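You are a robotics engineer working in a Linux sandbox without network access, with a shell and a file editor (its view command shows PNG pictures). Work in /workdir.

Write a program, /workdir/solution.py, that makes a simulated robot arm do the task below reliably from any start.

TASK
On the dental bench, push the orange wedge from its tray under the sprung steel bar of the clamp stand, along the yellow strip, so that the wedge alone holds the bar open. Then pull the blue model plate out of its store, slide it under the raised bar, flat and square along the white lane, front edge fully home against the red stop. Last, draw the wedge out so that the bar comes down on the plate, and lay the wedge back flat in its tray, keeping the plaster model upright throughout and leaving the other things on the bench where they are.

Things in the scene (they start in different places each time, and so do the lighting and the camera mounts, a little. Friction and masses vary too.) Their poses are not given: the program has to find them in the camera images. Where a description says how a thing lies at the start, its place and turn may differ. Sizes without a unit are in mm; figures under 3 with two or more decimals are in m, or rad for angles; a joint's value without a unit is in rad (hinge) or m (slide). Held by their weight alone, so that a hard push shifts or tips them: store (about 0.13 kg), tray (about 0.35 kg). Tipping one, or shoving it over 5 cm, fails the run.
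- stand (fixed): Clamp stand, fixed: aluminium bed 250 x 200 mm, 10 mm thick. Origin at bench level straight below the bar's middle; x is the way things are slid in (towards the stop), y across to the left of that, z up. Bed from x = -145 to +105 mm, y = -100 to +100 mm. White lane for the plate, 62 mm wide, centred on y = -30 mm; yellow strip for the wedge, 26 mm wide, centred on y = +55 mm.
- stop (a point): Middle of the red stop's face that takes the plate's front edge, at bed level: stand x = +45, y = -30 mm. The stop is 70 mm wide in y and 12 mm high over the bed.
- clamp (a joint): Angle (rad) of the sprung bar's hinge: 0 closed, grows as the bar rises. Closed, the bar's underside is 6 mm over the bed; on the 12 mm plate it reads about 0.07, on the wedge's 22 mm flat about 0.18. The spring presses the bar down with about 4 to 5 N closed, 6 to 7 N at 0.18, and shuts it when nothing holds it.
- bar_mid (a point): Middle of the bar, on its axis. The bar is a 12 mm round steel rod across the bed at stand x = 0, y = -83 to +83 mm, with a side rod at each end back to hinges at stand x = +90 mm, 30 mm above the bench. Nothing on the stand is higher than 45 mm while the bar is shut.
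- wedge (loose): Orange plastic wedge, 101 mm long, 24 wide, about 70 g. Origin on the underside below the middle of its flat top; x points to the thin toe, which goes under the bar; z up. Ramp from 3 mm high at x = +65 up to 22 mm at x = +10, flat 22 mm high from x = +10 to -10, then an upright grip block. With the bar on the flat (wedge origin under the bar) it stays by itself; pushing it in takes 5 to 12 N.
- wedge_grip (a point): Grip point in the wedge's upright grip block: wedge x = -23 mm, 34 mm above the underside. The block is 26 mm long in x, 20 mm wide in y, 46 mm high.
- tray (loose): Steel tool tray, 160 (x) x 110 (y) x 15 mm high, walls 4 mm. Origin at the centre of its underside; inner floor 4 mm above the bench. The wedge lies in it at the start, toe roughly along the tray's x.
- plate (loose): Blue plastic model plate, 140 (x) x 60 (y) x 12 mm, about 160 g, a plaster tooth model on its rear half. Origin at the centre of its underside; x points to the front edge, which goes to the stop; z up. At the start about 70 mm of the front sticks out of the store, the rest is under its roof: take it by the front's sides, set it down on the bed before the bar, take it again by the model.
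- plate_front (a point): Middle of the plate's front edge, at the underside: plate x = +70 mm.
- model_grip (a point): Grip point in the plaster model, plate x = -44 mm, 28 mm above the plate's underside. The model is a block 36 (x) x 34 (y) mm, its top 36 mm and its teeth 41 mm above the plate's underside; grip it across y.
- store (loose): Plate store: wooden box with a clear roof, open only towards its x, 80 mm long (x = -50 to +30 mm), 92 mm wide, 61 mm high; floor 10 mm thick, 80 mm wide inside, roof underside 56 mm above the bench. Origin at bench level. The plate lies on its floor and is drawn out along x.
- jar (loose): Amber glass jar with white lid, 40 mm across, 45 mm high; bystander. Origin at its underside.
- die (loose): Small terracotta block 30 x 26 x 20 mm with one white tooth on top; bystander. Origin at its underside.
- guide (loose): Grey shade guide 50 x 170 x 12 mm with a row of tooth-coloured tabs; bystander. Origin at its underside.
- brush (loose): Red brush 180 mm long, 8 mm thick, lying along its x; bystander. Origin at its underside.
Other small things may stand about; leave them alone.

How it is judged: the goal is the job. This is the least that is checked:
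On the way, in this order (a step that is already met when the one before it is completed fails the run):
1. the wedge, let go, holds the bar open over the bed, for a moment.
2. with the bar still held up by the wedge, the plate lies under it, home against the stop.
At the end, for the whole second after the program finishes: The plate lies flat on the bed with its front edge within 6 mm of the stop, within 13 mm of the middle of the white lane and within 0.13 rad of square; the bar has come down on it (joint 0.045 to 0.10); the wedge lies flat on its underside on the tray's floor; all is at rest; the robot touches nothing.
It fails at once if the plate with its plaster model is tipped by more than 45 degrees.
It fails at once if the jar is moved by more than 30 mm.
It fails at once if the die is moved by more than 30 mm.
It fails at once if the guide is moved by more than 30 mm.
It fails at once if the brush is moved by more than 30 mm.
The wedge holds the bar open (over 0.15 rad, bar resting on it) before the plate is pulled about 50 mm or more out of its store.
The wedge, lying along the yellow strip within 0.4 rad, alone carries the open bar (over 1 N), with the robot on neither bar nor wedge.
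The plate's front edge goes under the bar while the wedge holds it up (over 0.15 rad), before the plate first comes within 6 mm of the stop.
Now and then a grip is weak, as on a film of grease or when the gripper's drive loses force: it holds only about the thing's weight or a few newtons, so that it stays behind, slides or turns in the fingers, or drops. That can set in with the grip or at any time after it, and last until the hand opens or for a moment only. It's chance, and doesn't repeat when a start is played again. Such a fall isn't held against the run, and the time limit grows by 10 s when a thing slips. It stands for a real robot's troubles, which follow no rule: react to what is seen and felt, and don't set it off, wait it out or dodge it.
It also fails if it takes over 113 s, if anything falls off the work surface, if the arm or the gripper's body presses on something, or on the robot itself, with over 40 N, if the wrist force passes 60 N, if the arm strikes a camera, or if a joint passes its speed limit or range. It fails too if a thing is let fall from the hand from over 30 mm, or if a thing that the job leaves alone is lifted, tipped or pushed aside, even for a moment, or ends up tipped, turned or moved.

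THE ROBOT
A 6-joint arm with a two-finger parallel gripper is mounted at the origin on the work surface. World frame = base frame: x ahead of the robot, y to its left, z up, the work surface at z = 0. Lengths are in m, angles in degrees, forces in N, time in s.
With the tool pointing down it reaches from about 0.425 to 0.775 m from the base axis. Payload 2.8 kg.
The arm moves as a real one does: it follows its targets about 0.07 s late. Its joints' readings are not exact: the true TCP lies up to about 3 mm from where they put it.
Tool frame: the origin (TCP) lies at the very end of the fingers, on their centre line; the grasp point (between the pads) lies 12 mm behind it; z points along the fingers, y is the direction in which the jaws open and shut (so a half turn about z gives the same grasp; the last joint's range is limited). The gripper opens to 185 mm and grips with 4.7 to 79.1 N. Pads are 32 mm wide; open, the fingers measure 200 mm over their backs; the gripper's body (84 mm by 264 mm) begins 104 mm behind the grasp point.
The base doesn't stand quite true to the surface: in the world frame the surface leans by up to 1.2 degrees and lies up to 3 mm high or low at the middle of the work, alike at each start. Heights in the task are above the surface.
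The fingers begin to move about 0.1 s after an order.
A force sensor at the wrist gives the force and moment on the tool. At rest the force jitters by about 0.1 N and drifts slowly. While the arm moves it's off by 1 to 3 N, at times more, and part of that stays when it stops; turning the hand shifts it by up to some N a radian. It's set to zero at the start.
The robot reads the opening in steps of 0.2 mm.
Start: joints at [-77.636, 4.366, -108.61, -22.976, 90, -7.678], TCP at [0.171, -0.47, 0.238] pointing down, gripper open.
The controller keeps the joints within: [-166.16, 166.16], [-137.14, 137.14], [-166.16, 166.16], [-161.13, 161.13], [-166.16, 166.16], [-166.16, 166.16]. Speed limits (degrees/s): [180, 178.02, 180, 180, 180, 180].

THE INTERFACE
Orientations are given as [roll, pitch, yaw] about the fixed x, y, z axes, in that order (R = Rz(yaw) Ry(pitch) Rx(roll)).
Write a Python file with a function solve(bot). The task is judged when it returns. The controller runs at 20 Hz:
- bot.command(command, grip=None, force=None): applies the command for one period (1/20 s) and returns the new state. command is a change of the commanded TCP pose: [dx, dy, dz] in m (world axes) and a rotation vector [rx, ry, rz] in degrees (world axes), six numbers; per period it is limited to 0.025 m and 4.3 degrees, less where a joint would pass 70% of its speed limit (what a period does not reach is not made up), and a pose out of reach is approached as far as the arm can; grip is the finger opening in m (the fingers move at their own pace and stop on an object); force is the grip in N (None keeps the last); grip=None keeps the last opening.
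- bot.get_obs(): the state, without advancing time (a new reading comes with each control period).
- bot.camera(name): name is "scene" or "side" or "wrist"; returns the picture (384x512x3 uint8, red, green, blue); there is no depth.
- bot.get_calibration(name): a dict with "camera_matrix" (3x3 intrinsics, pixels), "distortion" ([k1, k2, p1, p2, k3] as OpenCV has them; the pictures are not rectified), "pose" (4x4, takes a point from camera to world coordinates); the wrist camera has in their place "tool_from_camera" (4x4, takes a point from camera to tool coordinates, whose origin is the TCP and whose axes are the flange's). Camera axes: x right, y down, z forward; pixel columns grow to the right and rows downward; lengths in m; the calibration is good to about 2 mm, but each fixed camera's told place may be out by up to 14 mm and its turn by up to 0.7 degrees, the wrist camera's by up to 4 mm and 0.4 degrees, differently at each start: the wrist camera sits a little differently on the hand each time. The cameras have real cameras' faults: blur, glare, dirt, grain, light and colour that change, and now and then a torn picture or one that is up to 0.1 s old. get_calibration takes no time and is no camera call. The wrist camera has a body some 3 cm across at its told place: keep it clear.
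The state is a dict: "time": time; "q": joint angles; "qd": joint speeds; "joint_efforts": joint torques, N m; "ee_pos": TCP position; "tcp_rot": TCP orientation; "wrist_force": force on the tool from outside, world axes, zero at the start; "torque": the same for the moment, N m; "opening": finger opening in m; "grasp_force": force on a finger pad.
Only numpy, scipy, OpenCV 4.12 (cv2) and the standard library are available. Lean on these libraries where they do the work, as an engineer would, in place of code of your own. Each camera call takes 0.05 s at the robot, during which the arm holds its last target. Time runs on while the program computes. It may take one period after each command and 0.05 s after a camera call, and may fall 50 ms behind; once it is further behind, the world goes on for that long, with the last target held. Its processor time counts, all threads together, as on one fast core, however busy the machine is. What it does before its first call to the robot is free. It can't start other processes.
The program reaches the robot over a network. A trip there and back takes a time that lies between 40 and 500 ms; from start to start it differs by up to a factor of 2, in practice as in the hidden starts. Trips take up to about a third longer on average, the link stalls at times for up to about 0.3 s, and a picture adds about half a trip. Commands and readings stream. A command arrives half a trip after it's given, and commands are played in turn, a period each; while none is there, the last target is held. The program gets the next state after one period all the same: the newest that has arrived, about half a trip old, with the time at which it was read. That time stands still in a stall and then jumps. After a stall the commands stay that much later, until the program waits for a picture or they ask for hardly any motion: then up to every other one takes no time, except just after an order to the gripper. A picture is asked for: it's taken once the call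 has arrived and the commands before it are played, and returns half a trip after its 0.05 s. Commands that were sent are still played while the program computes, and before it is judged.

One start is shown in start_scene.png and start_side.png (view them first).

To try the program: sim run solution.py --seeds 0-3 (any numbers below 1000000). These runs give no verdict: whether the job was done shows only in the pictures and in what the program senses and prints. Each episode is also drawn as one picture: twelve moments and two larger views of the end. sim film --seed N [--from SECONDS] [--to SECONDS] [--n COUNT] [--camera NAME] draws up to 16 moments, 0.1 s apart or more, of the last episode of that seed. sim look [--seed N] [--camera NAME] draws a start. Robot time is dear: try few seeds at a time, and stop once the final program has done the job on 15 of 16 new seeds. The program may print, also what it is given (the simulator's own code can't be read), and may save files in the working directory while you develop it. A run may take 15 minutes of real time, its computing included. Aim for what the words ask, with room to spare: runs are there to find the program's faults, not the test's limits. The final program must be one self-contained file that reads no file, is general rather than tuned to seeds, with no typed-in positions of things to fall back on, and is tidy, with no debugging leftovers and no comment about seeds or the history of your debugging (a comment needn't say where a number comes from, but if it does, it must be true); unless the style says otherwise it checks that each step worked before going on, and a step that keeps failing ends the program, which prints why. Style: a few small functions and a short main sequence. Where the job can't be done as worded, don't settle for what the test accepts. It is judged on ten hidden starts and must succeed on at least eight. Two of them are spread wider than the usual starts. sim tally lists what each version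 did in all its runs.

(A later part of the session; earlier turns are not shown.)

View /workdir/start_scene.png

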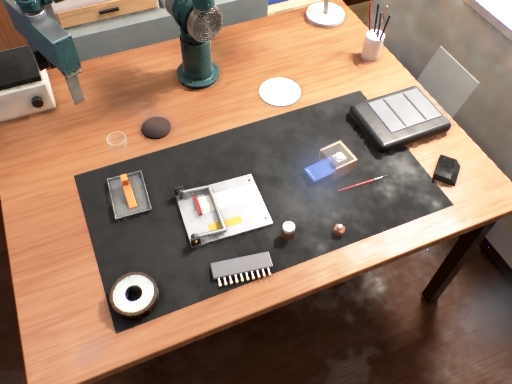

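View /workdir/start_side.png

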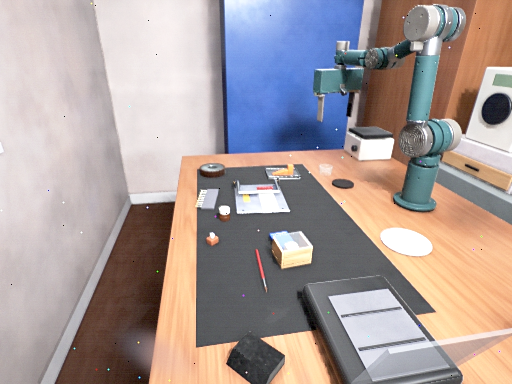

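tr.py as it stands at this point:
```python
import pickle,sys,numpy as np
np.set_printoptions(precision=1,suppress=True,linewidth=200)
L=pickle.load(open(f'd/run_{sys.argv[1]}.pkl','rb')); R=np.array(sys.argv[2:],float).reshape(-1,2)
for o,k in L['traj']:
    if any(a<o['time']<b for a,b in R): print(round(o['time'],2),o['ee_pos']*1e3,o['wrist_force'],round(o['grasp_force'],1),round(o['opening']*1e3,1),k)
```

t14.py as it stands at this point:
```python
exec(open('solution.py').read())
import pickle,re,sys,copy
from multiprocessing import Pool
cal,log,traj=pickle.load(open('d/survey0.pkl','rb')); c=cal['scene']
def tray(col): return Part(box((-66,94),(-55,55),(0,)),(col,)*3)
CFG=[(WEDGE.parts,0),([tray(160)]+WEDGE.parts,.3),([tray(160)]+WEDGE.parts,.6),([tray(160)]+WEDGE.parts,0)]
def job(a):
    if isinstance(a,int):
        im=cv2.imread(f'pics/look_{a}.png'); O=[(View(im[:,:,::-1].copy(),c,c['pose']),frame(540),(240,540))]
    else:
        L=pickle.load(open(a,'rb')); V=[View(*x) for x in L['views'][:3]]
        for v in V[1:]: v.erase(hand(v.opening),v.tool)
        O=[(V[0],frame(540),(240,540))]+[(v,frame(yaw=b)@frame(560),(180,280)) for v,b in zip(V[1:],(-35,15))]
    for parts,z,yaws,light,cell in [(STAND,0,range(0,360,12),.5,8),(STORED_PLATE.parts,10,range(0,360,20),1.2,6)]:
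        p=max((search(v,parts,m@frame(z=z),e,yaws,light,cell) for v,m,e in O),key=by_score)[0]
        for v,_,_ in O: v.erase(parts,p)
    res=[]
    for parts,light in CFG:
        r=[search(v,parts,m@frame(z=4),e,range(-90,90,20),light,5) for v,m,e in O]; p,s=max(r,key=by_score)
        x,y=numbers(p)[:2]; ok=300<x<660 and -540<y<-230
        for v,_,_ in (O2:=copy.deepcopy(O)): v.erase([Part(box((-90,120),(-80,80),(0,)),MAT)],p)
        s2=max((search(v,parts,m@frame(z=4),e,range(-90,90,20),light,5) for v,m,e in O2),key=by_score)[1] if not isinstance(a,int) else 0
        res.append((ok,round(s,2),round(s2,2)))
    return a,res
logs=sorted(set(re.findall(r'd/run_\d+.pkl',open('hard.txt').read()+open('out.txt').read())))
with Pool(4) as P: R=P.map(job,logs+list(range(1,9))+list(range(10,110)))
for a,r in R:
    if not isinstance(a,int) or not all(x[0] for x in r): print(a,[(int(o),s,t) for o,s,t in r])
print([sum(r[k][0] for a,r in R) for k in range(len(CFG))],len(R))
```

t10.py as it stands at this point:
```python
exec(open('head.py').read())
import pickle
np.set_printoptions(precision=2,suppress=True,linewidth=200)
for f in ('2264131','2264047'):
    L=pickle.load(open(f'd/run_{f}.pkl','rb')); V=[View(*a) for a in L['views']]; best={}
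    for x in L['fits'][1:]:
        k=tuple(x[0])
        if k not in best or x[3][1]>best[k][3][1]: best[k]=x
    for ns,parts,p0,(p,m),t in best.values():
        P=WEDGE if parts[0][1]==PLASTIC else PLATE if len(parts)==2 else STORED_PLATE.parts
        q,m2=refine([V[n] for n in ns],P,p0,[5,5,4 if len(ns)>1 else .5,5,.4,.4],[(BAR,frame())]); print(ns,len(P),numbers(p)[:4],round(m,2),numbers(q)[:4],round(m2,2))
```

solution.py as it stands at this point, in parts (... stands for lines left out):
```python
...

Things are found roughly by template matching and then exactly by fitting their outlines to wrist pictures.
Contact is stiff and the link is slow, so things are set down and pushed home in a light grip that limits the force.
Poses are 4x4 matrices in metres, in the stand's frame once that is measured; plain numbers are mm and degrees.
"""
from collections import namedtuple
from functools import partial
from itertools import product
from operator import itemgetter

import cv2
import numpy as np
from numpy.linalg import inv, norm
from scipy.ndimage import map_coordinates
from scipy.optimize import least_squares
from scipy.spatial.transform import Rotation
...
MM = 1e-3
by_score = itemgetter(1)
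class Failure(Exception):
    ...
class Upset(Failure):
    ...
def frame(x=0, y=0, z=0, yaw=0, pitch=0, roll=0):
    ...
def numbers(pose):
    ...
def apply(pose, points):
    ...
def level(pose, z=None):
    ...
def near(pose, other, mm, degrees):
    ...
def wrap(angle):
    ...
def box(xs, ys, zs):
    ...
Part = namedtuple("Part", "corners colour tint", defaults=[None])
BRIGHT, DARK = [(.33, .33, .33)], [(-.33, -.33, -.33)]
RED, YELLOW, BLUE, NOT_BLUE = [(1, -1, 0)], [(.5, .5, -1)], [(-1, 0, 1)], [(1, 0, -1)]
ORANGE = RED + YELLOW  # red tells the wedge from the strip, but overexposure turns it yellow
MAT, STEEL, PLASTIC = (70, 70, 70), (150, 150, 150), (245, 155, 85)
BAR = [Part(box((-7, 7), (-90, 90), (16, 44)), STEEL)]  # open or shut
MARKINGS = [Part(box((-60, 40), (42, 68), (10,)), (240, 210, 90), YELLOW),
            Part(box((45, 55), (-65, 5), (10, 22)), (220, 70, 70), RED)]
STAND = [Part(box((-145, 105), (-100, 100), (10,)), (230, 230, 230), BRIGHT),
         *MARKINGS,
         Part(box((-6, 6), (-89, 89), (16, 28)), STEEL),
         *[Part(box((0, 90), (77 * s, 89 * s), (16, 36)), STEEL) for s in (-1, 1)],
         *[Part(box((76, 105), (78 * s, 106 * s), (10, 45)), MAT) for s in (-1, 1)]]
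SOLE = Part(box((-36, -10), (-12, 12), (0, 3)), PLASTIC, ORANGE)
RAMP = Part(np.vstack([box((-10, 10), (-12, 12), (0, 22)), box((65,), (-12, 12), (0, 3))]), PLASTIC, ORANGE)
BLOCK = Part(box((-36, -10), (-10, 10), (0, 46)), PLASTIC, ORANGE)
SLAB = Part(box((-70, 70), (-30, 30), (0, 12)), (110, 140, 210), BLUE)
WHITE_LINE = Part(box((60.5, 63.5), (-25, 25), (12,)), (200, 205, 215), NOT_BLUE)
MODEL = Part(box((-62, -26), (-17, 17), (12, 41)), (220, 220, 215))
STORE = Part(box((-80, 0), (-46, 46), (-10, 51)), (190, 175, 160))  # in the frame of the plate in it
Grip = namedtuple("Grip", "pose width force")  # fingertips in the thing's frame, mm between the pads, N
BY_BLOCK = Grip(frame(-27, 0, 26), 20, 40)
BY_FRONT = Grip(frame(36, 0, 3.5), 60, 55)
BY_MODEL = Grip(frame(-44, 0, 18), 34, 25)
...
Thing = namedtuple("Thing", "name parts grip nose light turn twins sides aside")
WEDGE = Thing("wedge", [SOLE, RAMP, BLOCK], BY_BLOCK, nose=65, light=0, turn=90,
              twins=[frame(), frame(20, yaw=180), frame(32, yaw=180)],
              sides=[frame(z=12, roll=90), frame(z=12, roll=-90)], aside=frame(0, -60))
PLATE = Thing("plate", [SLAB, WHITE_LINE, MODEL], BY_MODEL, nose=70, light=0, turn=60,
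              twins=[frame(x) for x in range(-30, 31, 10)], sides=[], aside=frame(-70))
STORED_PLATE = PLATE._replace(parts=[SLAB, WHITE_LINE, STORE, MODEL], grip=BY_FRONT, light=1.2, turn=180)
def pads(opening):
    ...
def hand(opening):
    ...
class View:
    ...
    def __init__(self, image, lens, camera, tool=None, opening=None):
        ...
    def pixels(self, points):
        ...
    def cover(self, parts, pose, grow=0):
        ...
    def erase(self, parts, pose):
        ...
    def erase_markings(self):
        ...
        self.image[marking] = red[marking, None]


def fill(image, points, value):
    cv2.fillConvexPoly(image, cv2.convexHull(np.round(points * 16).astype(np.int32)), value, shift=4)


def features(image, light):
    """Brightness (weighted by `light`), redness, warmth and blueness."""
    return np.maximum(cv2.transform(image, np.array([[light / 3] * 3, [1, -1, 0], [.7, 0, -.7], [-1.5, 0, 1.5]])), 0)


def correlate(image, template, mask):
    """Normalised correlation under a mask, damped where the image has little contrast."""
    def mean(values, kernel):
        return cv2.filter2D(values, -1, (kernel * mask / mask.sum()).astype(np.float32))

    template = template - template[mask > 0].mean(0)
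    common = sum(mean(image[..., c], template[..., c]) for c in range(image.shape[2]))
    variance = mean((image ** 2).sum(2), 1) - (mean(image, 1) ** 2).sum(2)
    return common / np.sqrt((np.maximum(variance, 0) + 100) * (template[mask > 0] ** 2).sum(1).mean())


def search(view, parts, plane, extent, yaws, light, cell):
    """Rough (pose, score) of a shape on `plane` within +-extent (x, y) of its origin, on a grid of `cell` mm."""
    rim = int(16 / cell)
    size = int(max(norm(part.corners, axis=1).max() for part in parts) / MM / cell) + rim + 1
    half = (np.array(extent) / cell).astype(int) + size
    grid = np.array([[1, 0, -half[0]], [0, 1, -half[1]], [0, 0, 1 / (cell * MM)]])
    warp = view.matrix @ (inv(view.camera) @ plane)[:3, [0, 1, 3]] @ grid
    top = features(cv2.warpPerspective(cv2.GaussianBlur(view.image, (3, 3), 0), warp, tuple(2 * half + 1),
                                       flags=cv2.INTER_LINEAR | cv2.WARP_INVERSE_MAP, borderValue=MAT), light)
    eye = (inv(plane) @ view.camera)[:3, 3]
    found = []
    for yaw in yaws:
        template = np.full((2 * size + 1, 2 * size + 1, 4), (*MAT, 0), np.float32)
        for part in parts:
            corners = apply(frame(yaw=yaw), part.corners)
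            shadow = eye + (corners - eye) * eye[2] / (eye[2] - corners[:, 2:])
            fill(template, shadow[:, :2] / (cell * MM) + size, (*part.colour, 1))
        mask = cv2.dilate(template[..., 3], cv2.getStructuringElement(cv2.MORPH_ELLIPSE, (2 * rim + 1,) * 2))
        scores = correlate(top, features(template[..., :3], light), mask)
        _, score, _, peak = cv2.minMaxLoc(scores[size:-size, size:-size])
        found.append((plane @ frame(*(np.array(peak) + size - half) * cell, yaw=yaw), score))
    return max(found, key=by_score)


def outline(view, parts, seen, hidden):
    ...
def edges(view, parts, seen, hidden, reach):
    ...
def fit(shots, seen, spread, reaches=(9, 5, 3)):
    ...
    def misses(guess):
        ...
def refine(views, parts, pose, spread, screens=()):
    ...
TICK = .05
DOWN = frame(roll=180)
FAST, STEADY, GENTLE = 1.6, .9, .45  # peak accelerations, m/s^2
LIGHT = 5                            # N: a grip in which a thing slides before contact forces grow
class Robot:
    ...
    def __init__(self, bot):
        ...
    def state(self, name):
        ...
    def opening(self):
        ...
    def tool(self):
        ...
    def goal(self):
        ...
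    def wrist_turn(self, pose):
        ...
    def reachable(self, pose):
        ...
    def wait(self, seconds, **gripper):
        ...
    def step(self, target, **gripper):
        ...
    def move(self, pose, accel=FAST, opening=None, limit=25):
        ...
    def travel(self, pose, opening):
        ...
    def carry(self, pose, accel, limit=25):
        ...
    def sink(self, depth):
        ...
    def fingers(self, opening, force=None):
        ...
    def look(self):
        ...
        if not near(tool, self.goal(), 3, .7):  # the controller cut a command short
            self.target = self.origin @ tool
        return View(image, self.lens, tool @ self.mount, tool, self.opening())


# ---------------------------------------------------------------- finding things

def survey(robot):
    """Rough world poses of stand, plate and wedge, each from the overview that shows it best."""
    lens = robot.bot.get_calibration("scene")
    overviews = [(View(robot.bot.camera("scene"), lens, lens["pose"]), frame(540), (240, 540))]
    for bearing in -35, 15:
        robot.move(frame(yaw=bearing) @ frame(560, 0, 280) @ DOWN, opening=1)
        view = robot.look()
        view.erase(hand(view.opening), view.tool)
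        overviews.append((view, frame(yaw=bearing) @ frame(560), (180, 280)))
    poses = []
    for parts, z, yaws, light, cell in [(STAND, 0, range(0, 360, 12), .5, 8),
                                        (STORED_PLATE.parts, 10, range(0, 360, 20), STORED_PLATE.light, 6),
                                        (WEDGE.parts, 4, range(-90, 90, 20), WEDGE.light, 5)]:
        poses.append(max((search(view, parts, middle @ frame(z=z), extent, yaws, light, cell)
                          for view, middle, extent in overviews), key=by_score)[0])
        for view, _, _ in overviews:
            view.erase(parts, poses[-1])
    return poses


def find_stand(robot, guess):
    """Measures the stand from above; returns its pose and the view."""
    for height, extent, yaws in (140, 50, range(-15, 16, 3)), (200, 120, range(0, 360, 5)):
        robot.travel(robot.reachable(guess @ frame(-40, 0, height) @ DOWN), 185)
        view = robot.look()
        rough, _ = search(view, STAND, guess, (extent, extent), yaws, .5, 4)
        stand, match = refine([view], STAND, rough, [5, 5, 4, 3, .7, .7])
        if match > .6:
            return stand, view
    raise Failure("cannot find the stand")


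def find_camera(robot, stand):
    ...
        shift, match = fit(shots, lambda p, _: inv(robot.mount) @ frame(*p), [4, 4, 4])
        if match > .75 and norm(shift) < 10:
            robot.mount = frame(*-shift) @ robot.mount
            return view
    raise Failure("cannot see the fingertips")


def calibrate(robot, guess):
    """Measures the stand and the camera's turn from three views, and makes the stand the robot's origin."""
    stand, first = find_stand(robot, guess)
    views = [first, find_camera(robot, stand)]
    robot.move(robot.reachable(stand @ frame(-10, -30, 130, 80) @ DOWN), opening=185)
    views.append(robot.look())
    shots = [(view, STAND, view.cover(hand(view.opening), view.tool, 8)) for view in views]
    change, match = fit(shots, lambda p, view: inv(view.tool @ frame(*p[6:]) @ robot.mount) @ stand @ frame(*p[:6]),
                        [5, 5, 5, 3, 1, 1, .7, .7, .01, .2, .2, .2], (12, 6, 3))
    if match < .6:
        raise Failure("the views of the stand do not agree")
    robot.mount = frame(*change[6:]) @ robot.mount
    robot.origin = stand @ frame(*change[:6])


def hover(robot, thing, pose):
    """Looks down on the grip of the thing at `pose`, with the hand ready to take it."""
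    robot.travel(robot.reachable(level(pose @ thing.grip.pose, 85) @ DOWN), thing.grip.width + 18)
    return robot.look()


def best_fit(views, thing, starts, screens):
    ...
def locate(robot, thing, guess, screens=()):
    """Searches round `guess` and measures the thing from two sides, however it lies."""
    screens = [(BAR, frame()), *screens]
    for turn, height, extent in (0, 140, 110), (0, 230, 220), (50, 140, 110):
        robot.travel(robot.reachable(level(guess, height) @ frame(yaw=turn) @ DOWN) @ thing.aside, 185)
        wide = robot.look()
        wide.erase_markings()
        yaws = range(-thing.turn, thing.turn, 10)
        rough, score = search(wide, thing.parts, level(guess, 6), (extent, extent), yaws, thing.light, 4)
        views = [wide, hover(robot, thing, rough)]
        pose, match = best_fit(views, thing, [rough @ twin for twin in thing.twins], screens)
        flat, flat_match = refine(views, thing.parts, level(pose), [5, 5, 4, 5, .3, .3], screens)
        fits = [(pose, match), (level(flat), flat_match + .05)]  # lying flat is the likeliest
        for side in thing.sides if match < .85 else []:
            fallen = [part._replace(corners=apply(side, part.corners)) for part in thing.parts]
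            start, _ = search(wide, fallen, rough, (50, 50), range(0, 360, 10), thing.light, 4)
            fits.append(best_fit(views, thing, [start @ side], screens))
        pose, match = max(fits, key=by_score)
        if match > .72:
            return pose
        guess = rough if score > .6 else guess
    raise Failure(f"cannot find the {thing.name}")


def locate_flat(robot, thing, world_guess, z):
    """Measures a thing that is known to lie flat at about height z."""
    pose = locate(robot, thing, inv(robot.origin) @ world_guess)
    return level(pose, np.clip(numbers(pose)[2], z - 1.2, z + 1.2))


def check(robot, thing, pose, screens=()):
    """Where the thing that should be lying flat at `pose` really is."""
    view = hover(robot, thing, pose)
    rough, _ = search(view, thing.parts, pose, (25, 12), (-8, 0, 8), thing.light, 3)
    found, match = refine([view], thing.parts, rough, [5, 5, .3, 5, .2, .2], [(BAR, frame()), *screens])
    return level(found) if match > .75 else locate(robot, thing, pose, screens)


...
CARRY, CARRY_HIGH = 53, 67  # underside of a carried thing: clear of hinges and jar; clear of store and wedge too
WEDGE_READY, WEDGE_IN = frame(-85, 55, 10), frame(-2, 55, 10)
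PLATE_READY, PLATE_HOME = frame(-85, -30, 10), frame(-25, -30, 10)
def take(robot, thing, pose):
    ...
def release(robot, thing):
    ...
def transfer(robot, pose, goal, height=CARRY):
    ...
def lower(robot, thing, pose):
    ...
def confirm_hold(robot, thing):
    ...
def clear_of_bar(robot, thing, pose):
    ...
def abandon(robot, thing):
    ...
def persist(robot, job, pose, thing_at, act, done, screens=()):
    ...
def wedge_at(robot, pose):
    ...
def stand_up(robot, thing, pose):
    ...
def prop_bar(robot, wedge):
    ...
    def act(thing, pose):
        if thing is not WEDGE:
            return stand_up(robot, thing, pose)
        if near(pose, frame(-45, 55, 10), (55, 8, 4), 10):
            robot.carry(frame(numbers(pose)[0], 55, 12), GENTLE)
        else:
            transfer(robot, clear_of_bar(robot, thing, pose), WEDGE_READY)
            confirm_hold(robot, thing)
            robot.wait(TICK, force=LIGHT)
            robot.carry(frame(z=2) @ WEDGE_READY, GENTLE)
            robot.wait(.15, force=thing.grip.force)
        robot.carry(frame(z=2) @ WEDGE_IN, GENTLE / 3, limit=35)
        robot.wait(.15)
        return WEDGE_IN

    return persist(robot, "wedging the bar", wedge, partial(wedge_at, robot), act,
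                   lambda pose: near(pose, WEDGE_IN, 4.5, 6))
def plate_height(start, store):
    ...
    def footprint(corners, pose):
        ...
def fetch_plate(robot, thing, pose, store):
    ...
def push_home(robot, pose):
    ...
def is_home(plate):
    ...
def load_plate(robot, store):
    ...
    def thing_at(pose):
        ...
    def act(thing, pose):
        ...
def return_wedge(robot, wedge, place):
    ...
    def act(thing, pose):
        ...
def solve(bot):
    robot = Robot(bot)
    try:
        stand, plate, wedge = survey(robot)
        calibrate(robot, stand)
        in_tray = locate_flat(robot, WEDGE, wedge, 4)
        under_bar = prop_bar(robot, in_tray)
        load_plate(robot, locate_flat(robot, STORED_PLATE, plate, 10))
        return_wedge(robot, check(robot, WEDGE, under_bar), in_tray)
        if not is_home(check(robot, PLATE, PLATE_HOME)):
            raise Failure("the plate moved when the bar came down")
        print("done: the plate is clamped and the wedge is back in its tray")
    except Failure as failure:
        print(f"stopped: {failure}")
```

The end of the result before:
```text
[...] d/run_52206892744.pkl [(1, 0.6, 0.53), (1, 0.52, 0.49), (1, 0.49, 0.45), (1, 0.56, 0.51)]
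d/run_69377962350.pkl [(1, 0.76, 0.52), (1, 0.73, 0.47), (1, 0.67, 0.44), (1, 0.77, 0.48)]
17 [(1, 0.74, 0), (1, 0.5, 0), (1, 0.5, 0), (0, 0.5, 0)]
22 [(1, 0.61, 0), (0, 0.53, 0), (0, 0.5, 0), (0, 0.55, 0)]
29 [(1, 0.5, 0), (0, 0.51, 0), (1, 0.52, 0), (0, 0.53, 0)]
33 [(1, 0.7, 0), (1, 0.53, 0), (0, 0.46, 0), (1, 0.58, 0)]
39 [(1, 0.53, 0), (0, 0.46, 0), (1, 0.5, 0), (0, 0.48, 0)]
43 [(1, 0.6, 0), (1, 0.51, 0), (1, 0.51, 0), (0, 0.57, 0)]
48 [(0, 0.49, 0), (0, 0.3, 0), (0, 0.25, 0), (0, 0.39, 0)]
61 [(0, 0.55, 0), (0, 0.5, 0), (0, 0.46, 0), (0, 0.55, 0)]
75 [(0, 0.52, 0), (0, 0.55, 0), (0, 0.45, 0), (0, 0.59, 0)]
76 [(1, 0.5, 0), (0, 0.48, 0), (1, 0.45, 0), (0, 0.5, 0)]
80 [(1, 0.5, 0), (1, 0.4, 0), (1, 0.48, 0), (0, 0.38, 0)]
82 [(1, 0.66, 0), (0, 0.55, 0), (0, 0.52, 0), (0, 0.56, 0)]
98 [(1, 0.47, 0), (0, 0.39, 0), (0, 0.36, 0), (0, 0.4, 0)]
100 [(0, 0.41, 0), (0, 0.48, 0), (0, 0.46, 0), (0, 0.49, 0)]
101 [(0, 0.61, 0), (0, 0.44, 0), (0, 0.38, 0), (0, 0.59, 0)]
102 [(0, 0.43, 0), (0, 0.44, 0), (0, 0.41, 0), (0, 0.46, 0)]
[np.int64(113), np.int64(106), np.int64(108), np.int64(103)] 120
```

```bash
cd /workdir; python3 - <<'E'
s=open('solution.py').read()
s=s.replace('''def features(image, light):
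    """Brightness (weighted by `light`), redness, warmth and blueness."""
    return np.maximum(cv2.transform(image, np.array([[light / 3] * 3, [1, -1, 0], [.7, 0, -.7], [-1.5, 0, 1.5]])), 0)
''','''def features(image, light, cell):
    """Brightness (weighted by `light`), blueness, redness and warmth, the last two without broad areas of wood."""
    maps = np.maximum(cv2.transform(image, np.array([[light / 3] * 3, [-1.5, 0, 1.5], [1, -1, 0], [.7, 0, -.7]])), 0)
    broad = cv2.getStructuringElement(cv2.MORPH_ELLIPSE, (2 * int(30 / cell) + 1,) * 2)
    maps[..., 2:] = cv2.morphologyEx(maps[..., 2:], cv2.MORPH_TOPHAT, broad)
    return maps
''')
s=s.replace('''    top = features(cv2.warpPerspective(cv2.GaussianBlur(view.image, (3, 3), 0), warp, tuple(2 * half + 1),
                                       flags=cv2.INTER_LINEAR | cv2.WARP_INVERSE_MAP, borderValue=MAT), light)
''','''    top = cv2.warpPerspective(cv2.GaussianBlur(view.image, (3, 3), 0), warp, tuple(2 * half + 1),
                              flags=cv2.INTER_LINEAR | cv2.WARP_INVERSE_MAP, borderValue=MAT)
    top = features(top, light, cell)
''').replace("features(template[..., :3], light)","features(template[..., :3], light, cell)")
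open('solution.py','w').write(s)
s=open('t14.py').read()
s=s.replace("CFG=[(WEDGE.parts,0),([tray(160)]+WEDGE.parts,.3),([tray(160)]+WEDGE.parts,.6),([tray(160)]+WEDGE.parts,0)]","CFG=[(WEDGE.parts,0),([tray(160)]+WEDGE.parts,0),([tray(160)]+WEDGE.parts,.25)]")
s=s.replace("        for v,_,_ in O: v.erase(parts,p)\n","        for v,_,_ in O: v.erase(parts,p)\n        n=numbers(p)\n        if not (abs(n[3]+90)<45 and (-240<n[1]<70 if z==0 else 120<n[1]<400)): print('BAD',a,z,n[[0,1,3]].round())\n")
open('t14.py','w').write(s)
E
python3 t14.py
```

```text
BAD 33 0 [ 388. -512.   60.]
BAD 48 10 [ 480. -414.  180.]
BAD 75 0 [492.  48. -12.]
BAD 75 10 [ 444. -354.  180.]
BAD 101 10 [ 480. -396. -160.]
d/run_18128589406.pkl [(0, 0.57, 0.6), (1, 0.58, 0.56), (0, 0.55, 0.52)]
d/run_2275732.pkl [(1, 0.62, 0.6), (1, 0.64, 0.62), (1, 0.58, 0.5)]
d/run_2275735.pkl [(1, 0.69, 0.66), (0, 0.72, 0.65), (1, 0.61, 0.58)]
d/run_2275737.pkl [(1, 0.83, 0.59), (1, 0.85, 0.6), (1, 0.78, 0.52)]
d/run_2275813.pkl [(1, 0.75, 0.59), (1, 0.76, 0.64), (1, 0.72, 0.48)]
d/run_2275814.pkl [(1, 0.76, 0.45), (1, 0.8, 0.45), (1, 0.8, 0.43)]
d/run_2275815.pkl [(1, 0.84, 0.55), (1, 0.85, 0.51), (1, 0.81, 0.44)]
d/run_2275816.pkl [(1, 0.55, 0.51), (1, 0.59, 0.53), (1, 0.54, 0.48)]
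d/run_47792170522.pkl [(1, 0.83, 0.55), (1, 0.84, 0.51), (1, 0.79, 0.44)]
d/run_50169464222.pkl [(1, 0.74, 0.55), (1, 0.79, 0.53), (1, 0.78, 0.51)]
d/run_52206892744.pkl [(1, 0.61, 0.6), (1, 0.64, 0.62), (1, 0.59, 0.5)]
d/run_69377962350.pkl [(1, 0.76, 0.59), (1, 0.77, 0.64), (1, 0.74, 0.48)]
5 [(0, 0.68, 0), (0, 0.72, 0), (1, 0.57, 0)]
10 [(0, 0.66, 0), (0, 0.72, 0), (1, 0.58, 0)]
29 [(0, 0.52, 0), (0, 0.53, 0), (0, 0.51, 0)]
33 [(0, 0.61, 0), (0, 0.61, 0), (0, 0.53, 0)]
43 [(0, 0.64, 0), (0, 0.68, 0), (1, 0.56, 0)]
48 [(0, 0.44, 0), (0, 0.38, 0), (0, 0.31, 0)]
61 [(0, 0.66, 0), (0, 0.74, 0), (0, 0.61, 0)]
72 [(0, 0.7, 0), (1, 0.72, 0), (1, 0.71, 0)]
74 [(1, 0.64, 0), (0, 0.58, 0), (1, 0.5, 0)]
75 [(0, 0.26, 0), (0, 0.31, 0), (0, 0.25, 0)]
76 [(1, 0.51, 0), (0, 0.51, 0), (0, 0.49, 0)]
79 [(0, 0.66, 0), (0, 0.74, 0), (1, 0.64, 0)]
80 [(1, 0.5, 0), (0, 0.46, 0), (0, 0.41, 0)]
85 [(0, 0.69, 0), (0, 0.74, 0), (0, 0.6, 0)]
89 [(0, 0.68, 0), (0, 0.75, 0), (1, 0.68, 0)]
98 [(1, 0.47, 0), (0, 0.41, 0), (0, 0.39, 0)]
100 [(0, 0.49, 0), (0, 0.52, 0), (0, 0.48, 0)]
101 [(0, 0.59, 0), (0, 0.56, 0), (0, 0.45, 0)]
102 [(0, 0.43, 0), (0, 0.53, 0), (0, 0.45, 0)]
106 [(0, 0.67, 0), (0, 0.73, 0), (1, 0.65, 0)]
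[np.int64(103), np.int64(100), np.int64(107)] 120
```

```bash
cd /workdir; python3 - <<'E'
s=open('solution.py').read()
a=s.index("def features("); b=s.index("def correlate(")
s=s[:a]+'''def features(image, light):
    """Brightness (weighted by `light`), redness, warmth and blueness."""
    return np.maximum(cv2.transform(image, np.array([[light / 3] * 3, [1, -1, 0], [.7, 0, -.7], [-1.5, 0, 1.5]])), 0)


'''+s[b:]
s=s.replace("features(top, light, cell)","features(top, light)").replace("features(template[..., :3], light, cell)","features(template[..., :3], light)")
open('solution.py','w').write(s)
s=open('t14.py').read()
s=s.replace("CFG=[(WEDGE.parts,0),([tray(160)]+WEDGE.parts,0),([tray(160)]+WEDGE.parts,.25)]","W=lambda c:[p._replace(colour=c) for p in WEDGE.parts]\nCFG=[(WEDGE.parts,0),(W((250,195,100)),0),(W((250,215,100)),0)]")
s=s.replace("range(-90,90,20)","range(-90,90,15)")
open('t14.py','w').write(s)
E
python3 t14.py
```

```text
BAD 101 10 [ 480. -396. -160.]
BAD 48 10 [ 480. -414.  180.]
BAD 75 0 [ 476. -320.  -96.]
d/run_18128589406.pkl [(0, 0.57, 0.54), (0, 0.56, 0.53), (0, 0.53, 0.52)]
d/run_2275732.pkl [(1, 0.66, 0.52), (1, 0.68, 0.52), (1, 0.67, 0.51)]
d/run_2275735.pkl [(1, 0.69, 0.59), (1, 0.68, 0.58), (1, 0.65, 0.55)]
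d/run_2275737.pkl [(1, 0.83, 0.55), (1, 0.83, 0.54), (1, 0.81, 0.52)]
d/run_2275813.pkl [(1, 0.75, 0.52), (1, 0.73, 0.51), (1, 0.69, 0.48)]
d/run_2275814.pkl [(1, 0.76, 0.49), (1, 0.74, 0.48), (1, 0.7, 0.46)]
d/run_2275815.pkl [(1, 0.84, 0.51), (1, 0.82, 0.5), (1, 0.77, 0.47)]
d/run_2275816.pkl [(1, 0.54, 0.49), (1, 0.53, 0.43), (1, 0.51, 0.42)]
d/run_47792170522.pkl [(1, 0.83, 0.51), (1, 0.8, 0.5), (1, 0.76, 0.47)]
d/run_50169464222.pkl [(1, 0.75, 0.55), (1, 0.73, 0.54), (1, 0.69, 0.52)]
d/run_52206892744.pkl [(1, 0.67, 0.53), (1, 0.69, 0.52), (1, 0.68, 0.51)]
d/run_69377962350.pkl [(1, 0.76, 0.52), (1, 0.74, 0.51), (1, 0.7, 0.49)]
43 [(0, 0.6, 0), (0, 0.59, 0), (0, 0.56, 0)]
48 [(0, 0.47, 0), (0, 0.46, 0), (0, 0.44, 0)]
61 [(0, 0.56, 0), (0, 0.55, 0), (0, 0.53, 0)]
75 [(0, 0.52, 0), (0, 0.48, 0), (0, 0.43, 0)]
100 [(0, 0.43, 0), (0, 0.4, 0), (0, 0.39, 0)]
101 [(0, 0.61, 0), (0, 0.61, 0), (0, 0.59, 0)]
102 [(0, 0.43, 0), (0, 0.39, 0), (0, 0.35, 0)]
[np.int64(112), np.int64(112), np.int64(112)] 120
```

```bash
cd /workdir; python3 - <<'E'
s=open('solution.py').read()
a=s.index("def survey("); b=s.index("def find_stand(")
s=s[:a]+'''def sightings(overviews, parts, z, yaws, light, cell):
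    """Yields rough world poses of a shape lying at height z, likeliest first, erasing each from the overviews."""
    for _ in range(3):
        pose, _ = max((search(view, parts, middle @ frame(z=z), extent, yaws, light, cell)
                       for view, middle, extent in overviews), key=by_score)
        for view, _, _ in overviews:
            view.erase(parts, pose)
        yield pose
        for view, _, _ in overviews:
            view.erase([Part(box((-130, 130), (-130, 130), (0,)), MAT)], pose)


def survey(robot):
    """Looks over the bench with the scene and wrist cameras; returns the sightings of stand, plate and wedge."""
    lens = robot.bot.get_calibration("scene")
    overviews = [(View(robot.bot.camera("scene"), lens, lens["pose"]), frame(540), (240, 540))]
    for bearing in -35, 15:
        robot.move(frame(yaw=bearing) @ frame(560, 0, 280) @ DOWN, opening=1)
        view = robot.look()
        view.erase(hand(view.opening), view.tool)
        overviews.append((view, frame(yaw=bearing) @ frame(560), (180, 280)))
    things = [sightings(overviews, STAND, 0, range(0, 360, 12), .5, 8),
              sightings(overviews, STORED_PLATE.parts, 10, range(0, 360, 20), STORED_PLATE.light, 6),
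              sightings(overviews, WEDGE.parts, 4, range(-90, 90, 15), WEDGE.light, 5)]
    return [chain([next(poses)], poses) for poses in things]  # the larger things are erased before the smaller


'''+s[b:]
s=s.replace("import product","import chain, product")
s=s.replace('''def find_stand(robot, guess):
    """Measures the stand from above; returns its pose and the view."""
    for height, extent, yaws in (140, 50, range(-15, 16, 3)), (200, 120, range(0, 360, 5)):
''','''def find_stand(robot, guesses):
    """Measures the stand from above; returns its pose and the view."""
    looks = (140, 50, range(-15, 16, 3)), (200, 120, range(0, 360, 5))
    for guess, (height, extent, yaws) in ((guess, look) for guess in guesses for look in looks):
''').replace("def calibrate(robot, guess):","def calibrate(robot, guesses):").replace("find_stand(robot, guess)\n","find_stand(robot, guesses)\n")
a=s.index("def locate_flat("); b=s.index("def check(")
s=s[:a]+'''def seek(robot, thing, world_guesses, z):
    """Measures a thing that lies flat at about height z, at the first of the guesses that bears a closer look."""
    for guess in world_guesses:
        try:
            pose = locate(robot, thing, inv(robot.origin) @ guess)
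            return level(pose, np.clip(numbers(pose)[2], z - 1.2, z + 1.2))
        except Failure as failure:
            print(f"at {robot.state('time'):.0f} s: {failure} here")
    raise Failure(f"cannot find the {thing.name} anywhere on the bench")


'''+s[b:]
s=s.replace("stand, plate, wedge = survey","stands, plates, wedges = survey").replace("calibrate(robot, stand)","calibrate(robot, stands)").replace("locate_flat(robot, WEDGE, wedge, 4)","seek(robot, WEDGE, wedges, 4)").replace("locate_flat(robot, STORED_PLATE, plate, 10)","seek(robot, STORED_PLATE, plates, 10)")
s=s.replace("def hover(robot, thing, pose):","def hover(robot, thing, pose, turn=0):").replace("level(pose @ thing.grip.pose, 85) @ DOWN), thing.grip.width + 18)","level(pose @ thing.grip.pose, 85) @ frame(yaw=turn) @ DOWN),\n                 thing.grip.width + 18 + abs(turn))")
s=s.replace("for turn, height, extent in (0, 140, 110), (0, 230, 220), (50, 140, 110):","for turn, height, extent in (0, 140, 110), (-40, 230, 220), (50, 140, 110):  # glare changes with the view")
s=s.replace("hover(robot, thing, rough)]","hover(robot, thing, rough, turn)]")
s=s.replace('''        robot.wait(.15)
        return WEDGE_IN''','''        robot.wait(.15)
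        if robot.state("wrist_force")[2] > 2:  # it drags on the bed, which holds the arm back
            robot.carry(frame(z=4.5) @ WEDGE_IN, GENTLE / 4, limit=35)
            robot.wait(.2)
        return WEDGE_IN''')
open('solution.py','w').write(s)
E
awk 'length>120' solution.py; cat solution.py devwrap.py > dev.py; sim run dev.py --seeds 170,146,103 | tee out2.txt
```

```text
seed 170: ran (93.49 s, 6.46 s of it while the program computed)
  peaks (forces smoothed over 0.04 s; joint_speed as a share of its limit): {'wrist_N': 17.56, 'joint_speed': 0.56}
  printed:
    calibrate  11.3 [509.73   5.73   1.71 -77.23  -0.08  -0.49] 1.0 6
    at 25 s: cannot find the wedge here
    locate wedge 29.9 [ 404.45 -235.14    3.19   66.81    0.      0.  ] 0.85 14
    wedging the bar, at 32 s: it slipped from the fingers
    locate wedge 36.1 [ 400.9  -237.07    5.01   67.15    0.      0.  ] 0.19 16
    check wedge 47.3 [-6.3  55.44 10.01  0.6   0.    0.  ] 0.78 18
    locate plate 51.0 [-254.14   94.46   10.9    -8.74    0.      0.  ] 0.96 20
    check plate 61.0 [-84.77 -29.12  10.01  -0.14   0.     0.  ] 0.99 22
    check plate 67.9 [-24.84 -30.5   10.     0.05   0.     0.  ] 1.0 23
    locate wedge 72.3 [-6.48 55.81 10.84  0.47  0.    0.  ] 0.45 26
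    check wedge 72.3 [-6.48 55.81 10.84  0.47  0.    0.  ] 0.45 26
    returning the wedge, at 77 s: it has shifted in the fingers
    locate wedge 81.5 [-85.14  56.1   10.75   0.73   0.     0.  ] 0.37 30
    check wedge 89.6 [ 405.62 -234.91    3.19   66.86    0.      0.  ] 0.91 31
    check plate 92.0 [-24.48 -30.44  10.     0.02   0.     0.  ] 1.0 32
    done: the plate is clamped and the wedge is back in its tray
    LOG d/run_31922161255.pkl
seed 146: ran (80.63 s, 2.97 s of it while the program computed)
  peaks (forces smoothed over 0.04 s; joint_speed as a share of its limit): {'wrist_N': 11.35, 'joint_speed': 0.54}
  printed:
    calibrate  12.7 [ 565.63 -165.33    1.48  -95.27    0.02   -0.49] 0.99 6
    locate wedge 16.2 [ 286.07 -127.5     5.08   94.18    0.      0.  ] 0.98 8
    check wedge 26.7 [-1.34 55.98  9.98 -0.17  0.    0.  ] 0.92 10
    locate plate 31.5 [-395.96 -133.07    9.64   18.57    0.      0.  ] 0.95 12
    check plate 42.5 [-84.8  -28.27   9.96   0.48   0.     0.  ] 1.0 14
    check plate 49.6 [-24.91 -29.14   9.98   0.17   0.     0.  ] 1.0 15
    check wedge 51.0 [-0.53 55.94  9.96 -0.23  0.    0.  ] 0.91 16
    returning the wedge, at 54 s: it slipped from the fingers
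    locate wedge 58.5 [-0.57 56.87  9.95  2.01  0.    0.  ] 0.83 18
    returning the wedge, at 64 s: it has shifted in the fingers
    locate wedge 68.5 [-81.94  56.31  10.61   1.97   0.     0.  ] 0.89 22
    check wedge 76.7 [ 285.67 -126.61    5.07   93.81    0.      0.  ] 0.98 23
    check plate 79.2 [-24.61 -28.9    9.98   0.06   0.     0.  ] 1.0 24
    done: the plate is clamped and the wedge is back in its tray
    LOG d/run_28695468921.pkl
seed 103: ran (69.03 s, 2.41 s of it while the program computed)
  peaks (forces smoothed over 0.04 s; joint_speed as a share of its limit): {'wrist_N': 17.89, 'joint_speed': 0.56}
  printed:
    calibrate  11.8 [522.97   0.75   1.6  -80.11   0.01  -0.99] 1.0 6
    locate wedge 15.5 [ 428.99 -217.17    4.72   68.86    0.      0.  ] 0.97 8
    check wedge 26.9 [-8.23 56.43 10.01  0.61  0.    0.  ] 0.87 10
    check wedge 31.3 [-3.27 54.34 10.    0.    0.    0.  ] 0.94 11
    locate plate 35.2 [-250.64  132.21   11.19  -11.56    0.      0.  ] 0.91 13
    check plate 45.7 [-84.71 -29.     9.97  -0.21   0.     0.  ] 1.0 15
    check plate 52.7 [-24.93 -29.42   9.98  -0.13   0.     0.  ] 1.0 16
    check wedge 54.0 [-2.53 54.1  10.    0.32  0.    0.  ] 0.99 17
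    check wedge 65.1 [ 428.79 -217.84    4.69   69.02    0.      0.  ] 0.97 19
    check plate 67.6 [-24.53 -29.1    9.99  -0.28   0.     0.  ] 1.0 20
    done: the plate is clamped and the wedge is back in its tray
    LOG d/run_4232820743.pkl
seed 103 drawn, picture: /workdir/pics/film_37_103.png
seed 146 drawn, picture: /workdir/pics/film_37_146.png
seed 170 drawn, picture: /workdir/pics/film_37_170.png
3 run
```

```bash
cd /workdir; python3 tr.py 4232820743 20.5 26 | awk 'NR%3==0'; echo; python3 tr.py 31922161255 42 46.3 | awk 'NR%4==0'; python3 - <<'E'
exec(open('solution.py').read())
import pickle
np.set_printoptions(precision=1,suppress=True)
out=[]
for f,ns in (('31922161255',(13,17,23,26)),('28695468921',(18,19))):
    L=pickle.load(open(f'd/run_{f}.pkl','rb')); out+=[cv2.resize(L['views'][n][0][60:300,140:360,::-1],None,fx=2.5,fy=2.5) for n in ns]
    for x in L['fits']:
        if x[0][-1] in ns: print(x[0],numbers(inv(x[2])@x[3][0]),round(x[3][1],2))
cv2.imwrite('m.png',np.vstack([np.hstack(out[k:k+3]) for k in range(0,6,3)]))
E
```

View /workdir/m.png

```text
20.99 [559.3 120.1  80.5] [ 0.3 -0.1 -0.7] 40.0 19.8 {'grip': None}
21.17 [559.4 120.1  80.4] [ 0.1  0.  -0.7] 5.0 20.0 {'grip': None}
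21.31 [559. 120.  79.] [-0.2 -0.3 -0.9] 5.0 20.0 {'grip': None}
21.45 [561.9 120.3  75.1] [ 0.6 -0.4  0.2] 5.0 20.0 {'grip': None}
21.6 [560.3 120.2  61.9] [-0.1 -0.3 -0.6] 5.0 20.0 {'grip': None}
21.76 [558.5 120.   46.8] [ 0.4  0.  -1.6] 5.0 20.0 {'grip': None}
21.9 [558.8 120.   40.4] [-1.7 -0.3  9.5] 5.0 20.0 {'force': 40}
22.07 [559.9 120.2  40.4] [-0.9 -0.9  4.4] 40.0 19.8 {'grip': None}
22.21 [559.8 120.2  40.4] [ 1.2 -0.6  5.6] 40.0 19.8 {'grip': None}
22.37 [559.8 120.2  40.4] [ 1.2 -0.7  5.6] 40.0 19.8 {'grip': None}
22.52 [559.8 120.2  40.4] [ 0.3 -0.8  5. ] 40.0 19.8 {'grip': None}
22.67 [559.9 119.8  40.4] [-0.9  2.4  7.6] 40.0 19.8 {'grip': None}
22.81 [560.8 115.4  40.3] [-0.5  2.6  8. ] 40.0 19.8 {'grip': None}
22.96 [562.4 107.4  40.3] [-0.7  2.1  9. ] 40.0 19.8 {'grip': None}
23.12 [564.1  98.1  40.3] [-0.4  3.   8.1] 40.0 19.8 {'grip': None}
23.27 [565.7  88.9  40.3] [-1.6  8.   8.6] 40.0 19.8 {'grip': None}
23.42 [567.2  78.3  40.3] [-1.4  7.7  8.3] 40.0 19.8 {'grip': None}
23.53 [568.3  70.1  40.3] [-0.9  8.5  9.6] 40.0 19.8 {'grip': None}
23.71 [569.8  59.4  40.3] [-1.9  9.6 13.3] 40.0 19.8 {'grip': None}
23.86 [571.2  52.3  40.3] [-2.2  9.7 12.8] 40.0 19.8 {'grip': None}
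24.0 [572.1  48.2  40.3] [-1.9  8.2 11.7] 40.0 19.8 {'grip': None}
24.16 [572.6  45.6  40.3] [-1.   6.5 11.2] 40.0 19.8 {}
24.32 [572.7  45.1  40.3] [-1.4  6.9 11. ] 40.0 19.8 {'grip': None}
24.46 [572.7  45.1  40.3] [-1.4  6.8 10.8] 40.0 19.8 {'grip': None}
24.62 [572.7  45.1  40.3] [-0.9  6.9 11.8] 40.0 19.8 {'grip': None}
24.76 [572.7  45.2  40.3] [-1.9  7.2 16.1] 40.0 19.8 {}
24.91 [572.5  45.   40.3] [2.6 5.8 9.9] 40.0 19.8 {}
25.02 [572.5  45.   40.3] [ 2.3  6.  10.3] 40.0 19.8 {'grip': 0.036000000000000004, 'force': None}
25.22 [572.5  44.9  40.2] [3.1 4.2 7.1] 4.8 20.0 {'grip': 0.036000000000000004, 'force': None}
25.35 [570.8  42.5  38.9] [ 0.  -0.3 -0.1] 0.0 33.8 {}
25.5 [570.5  40.3  38.8] [-0.2 -0.2 -0.4] 0.0 35.9 {}
25.67 [572.2  38.9  40.9] [ 0.1 -0.1 -0.2] 0.0 36.1 {'grip': None}
25.81 [572.4  38.6  41.6] [ 0.2  0.  -0.5] 0.0 36.1 {'grip': None}
25.97 [571.4  38.5  51.7] [ 0.3  0.2 -1.4] 0.0 36.1 {'grip': None}

42.17 [539.1 126.9  48.7] [-0.3 -0.7 -0.7] 5.0 20.0 {'grip': None}
42.36 [539.7 126.9  40.7] [-0.9 -0.8  7.1] 5.0 20.0 {'force': 40}
42.57 [540.1 127.   40.7] [0.4 0.  5.2] 40.0 19.8 {'grip': None}
42.77 [540.1 127.   40.7] [1.1 0.1 5.5] 40.0 19.8 {'grip': None}
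42.97 [540.1 127.   40.7] [1.2 0.  5.5] 40.0 19.8 {'grip': None}
43.17 [540.4 125.8  40.7] [-0.6  1.3  7.1] 40.0 19.8 {'grip': None}
43.33 [541.7 119.8  40.7] [-0.6  1.   6.5] 40.0 19.8 {'grip': None}
43.57 [544.7 105.5  40.6] [-0.1  0.8  5.3] 40.0 19.8 {'grip': None}
43.76 [547.   93.5  40.6] [-1.4  7.7 12.9] 40.0 19.8 {'grip': None}
43.98 [550.1  78.5  40.6] [-2.5  8.4 12.5] 40.0 19.8 {'grip': None}
44.08 [552.   71.1  40.6] [-2.1  7.7 10.7] 40.0 19.8 {'grip': None}
44.37 [555.4  57.2  40.6] [-2.   8.2 11.4] 40.0 19.8 {'grip': None}
44.58 [556.5  52.4  40.6] [-1.4  5.  10.7] 40.0 19.8 {'grip': None}
44.77 [556.7  51.5  40.6] [-1.4  5.2 10.7] 40.0 19.8 {'grip': None}
44.96 [556.7  51.5  40.6] [-1.4  5.1 10.9] 40.0 19.8 {'grip': None}
45.17 [556.7  51.5  40.6] [-1.7  5.8 16.5] 40.0 19.8 {'grip': None}
45.38 [556.4  51.3  40.6] [3.2 4.  8.9] 40.0 19.8 {}
45.56 [556.4  51.3  40.6] [3.2 4.1 9.1] 40.0 19.8 {'grip': 0.036000000000000004, 'force': None}
45.77 [554.9  49.5  39.3] [-0.4 -0.3  0.6] 0.0 32.9 {}
45.97 [555.5  47.1  40.2] [-0.  -0.6  0.6] 0.0 35.9 {}
46.17 [556.9  46.1  42. ] [-0.4 -0.4  0.6] 0.0 36.1 {'grip': None}
[13] [ 1.9 -2.6 -0.1 -0.6  0.1 -0. ] 0.9
[13] [ 3.8  2.6  0.1 -1.2 -0.   0. ] 0.88
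[13] [ 3.6  2.9  0.1 -1.1  0.  -0. ] 0.81
[12, 13] [-0.6  0.1 -2.6  0.2 -0.  -0.3] 0.85
[12, 13] [-0.5  0.  -0.3 -0.  -1.4 -0.4] 0.58
[12, 13] [ 1.2 -1.3  2.   0.9 -1.  -3.6] 0.65
[12, 13] [ 0.   0.1 -0.1 -0.   0.  -0. ] 0.85
[17] [ 1.7  0.4  0.   0.6 -0.   0. ] 0.78
[23] [ 0.6  3.1  0.  -0.1 -0.   0. ] 0.64
[26] [ 1.3 -0.1  0.1 -0.  -0.8  0. ] 0.58
[18] [ 4.1  1.1 -0.3  0.   3.3 -0.1] 0.96
[19] [ 4.   1.1 -0.4 -0.   3.3 -0.1] 0.97
```

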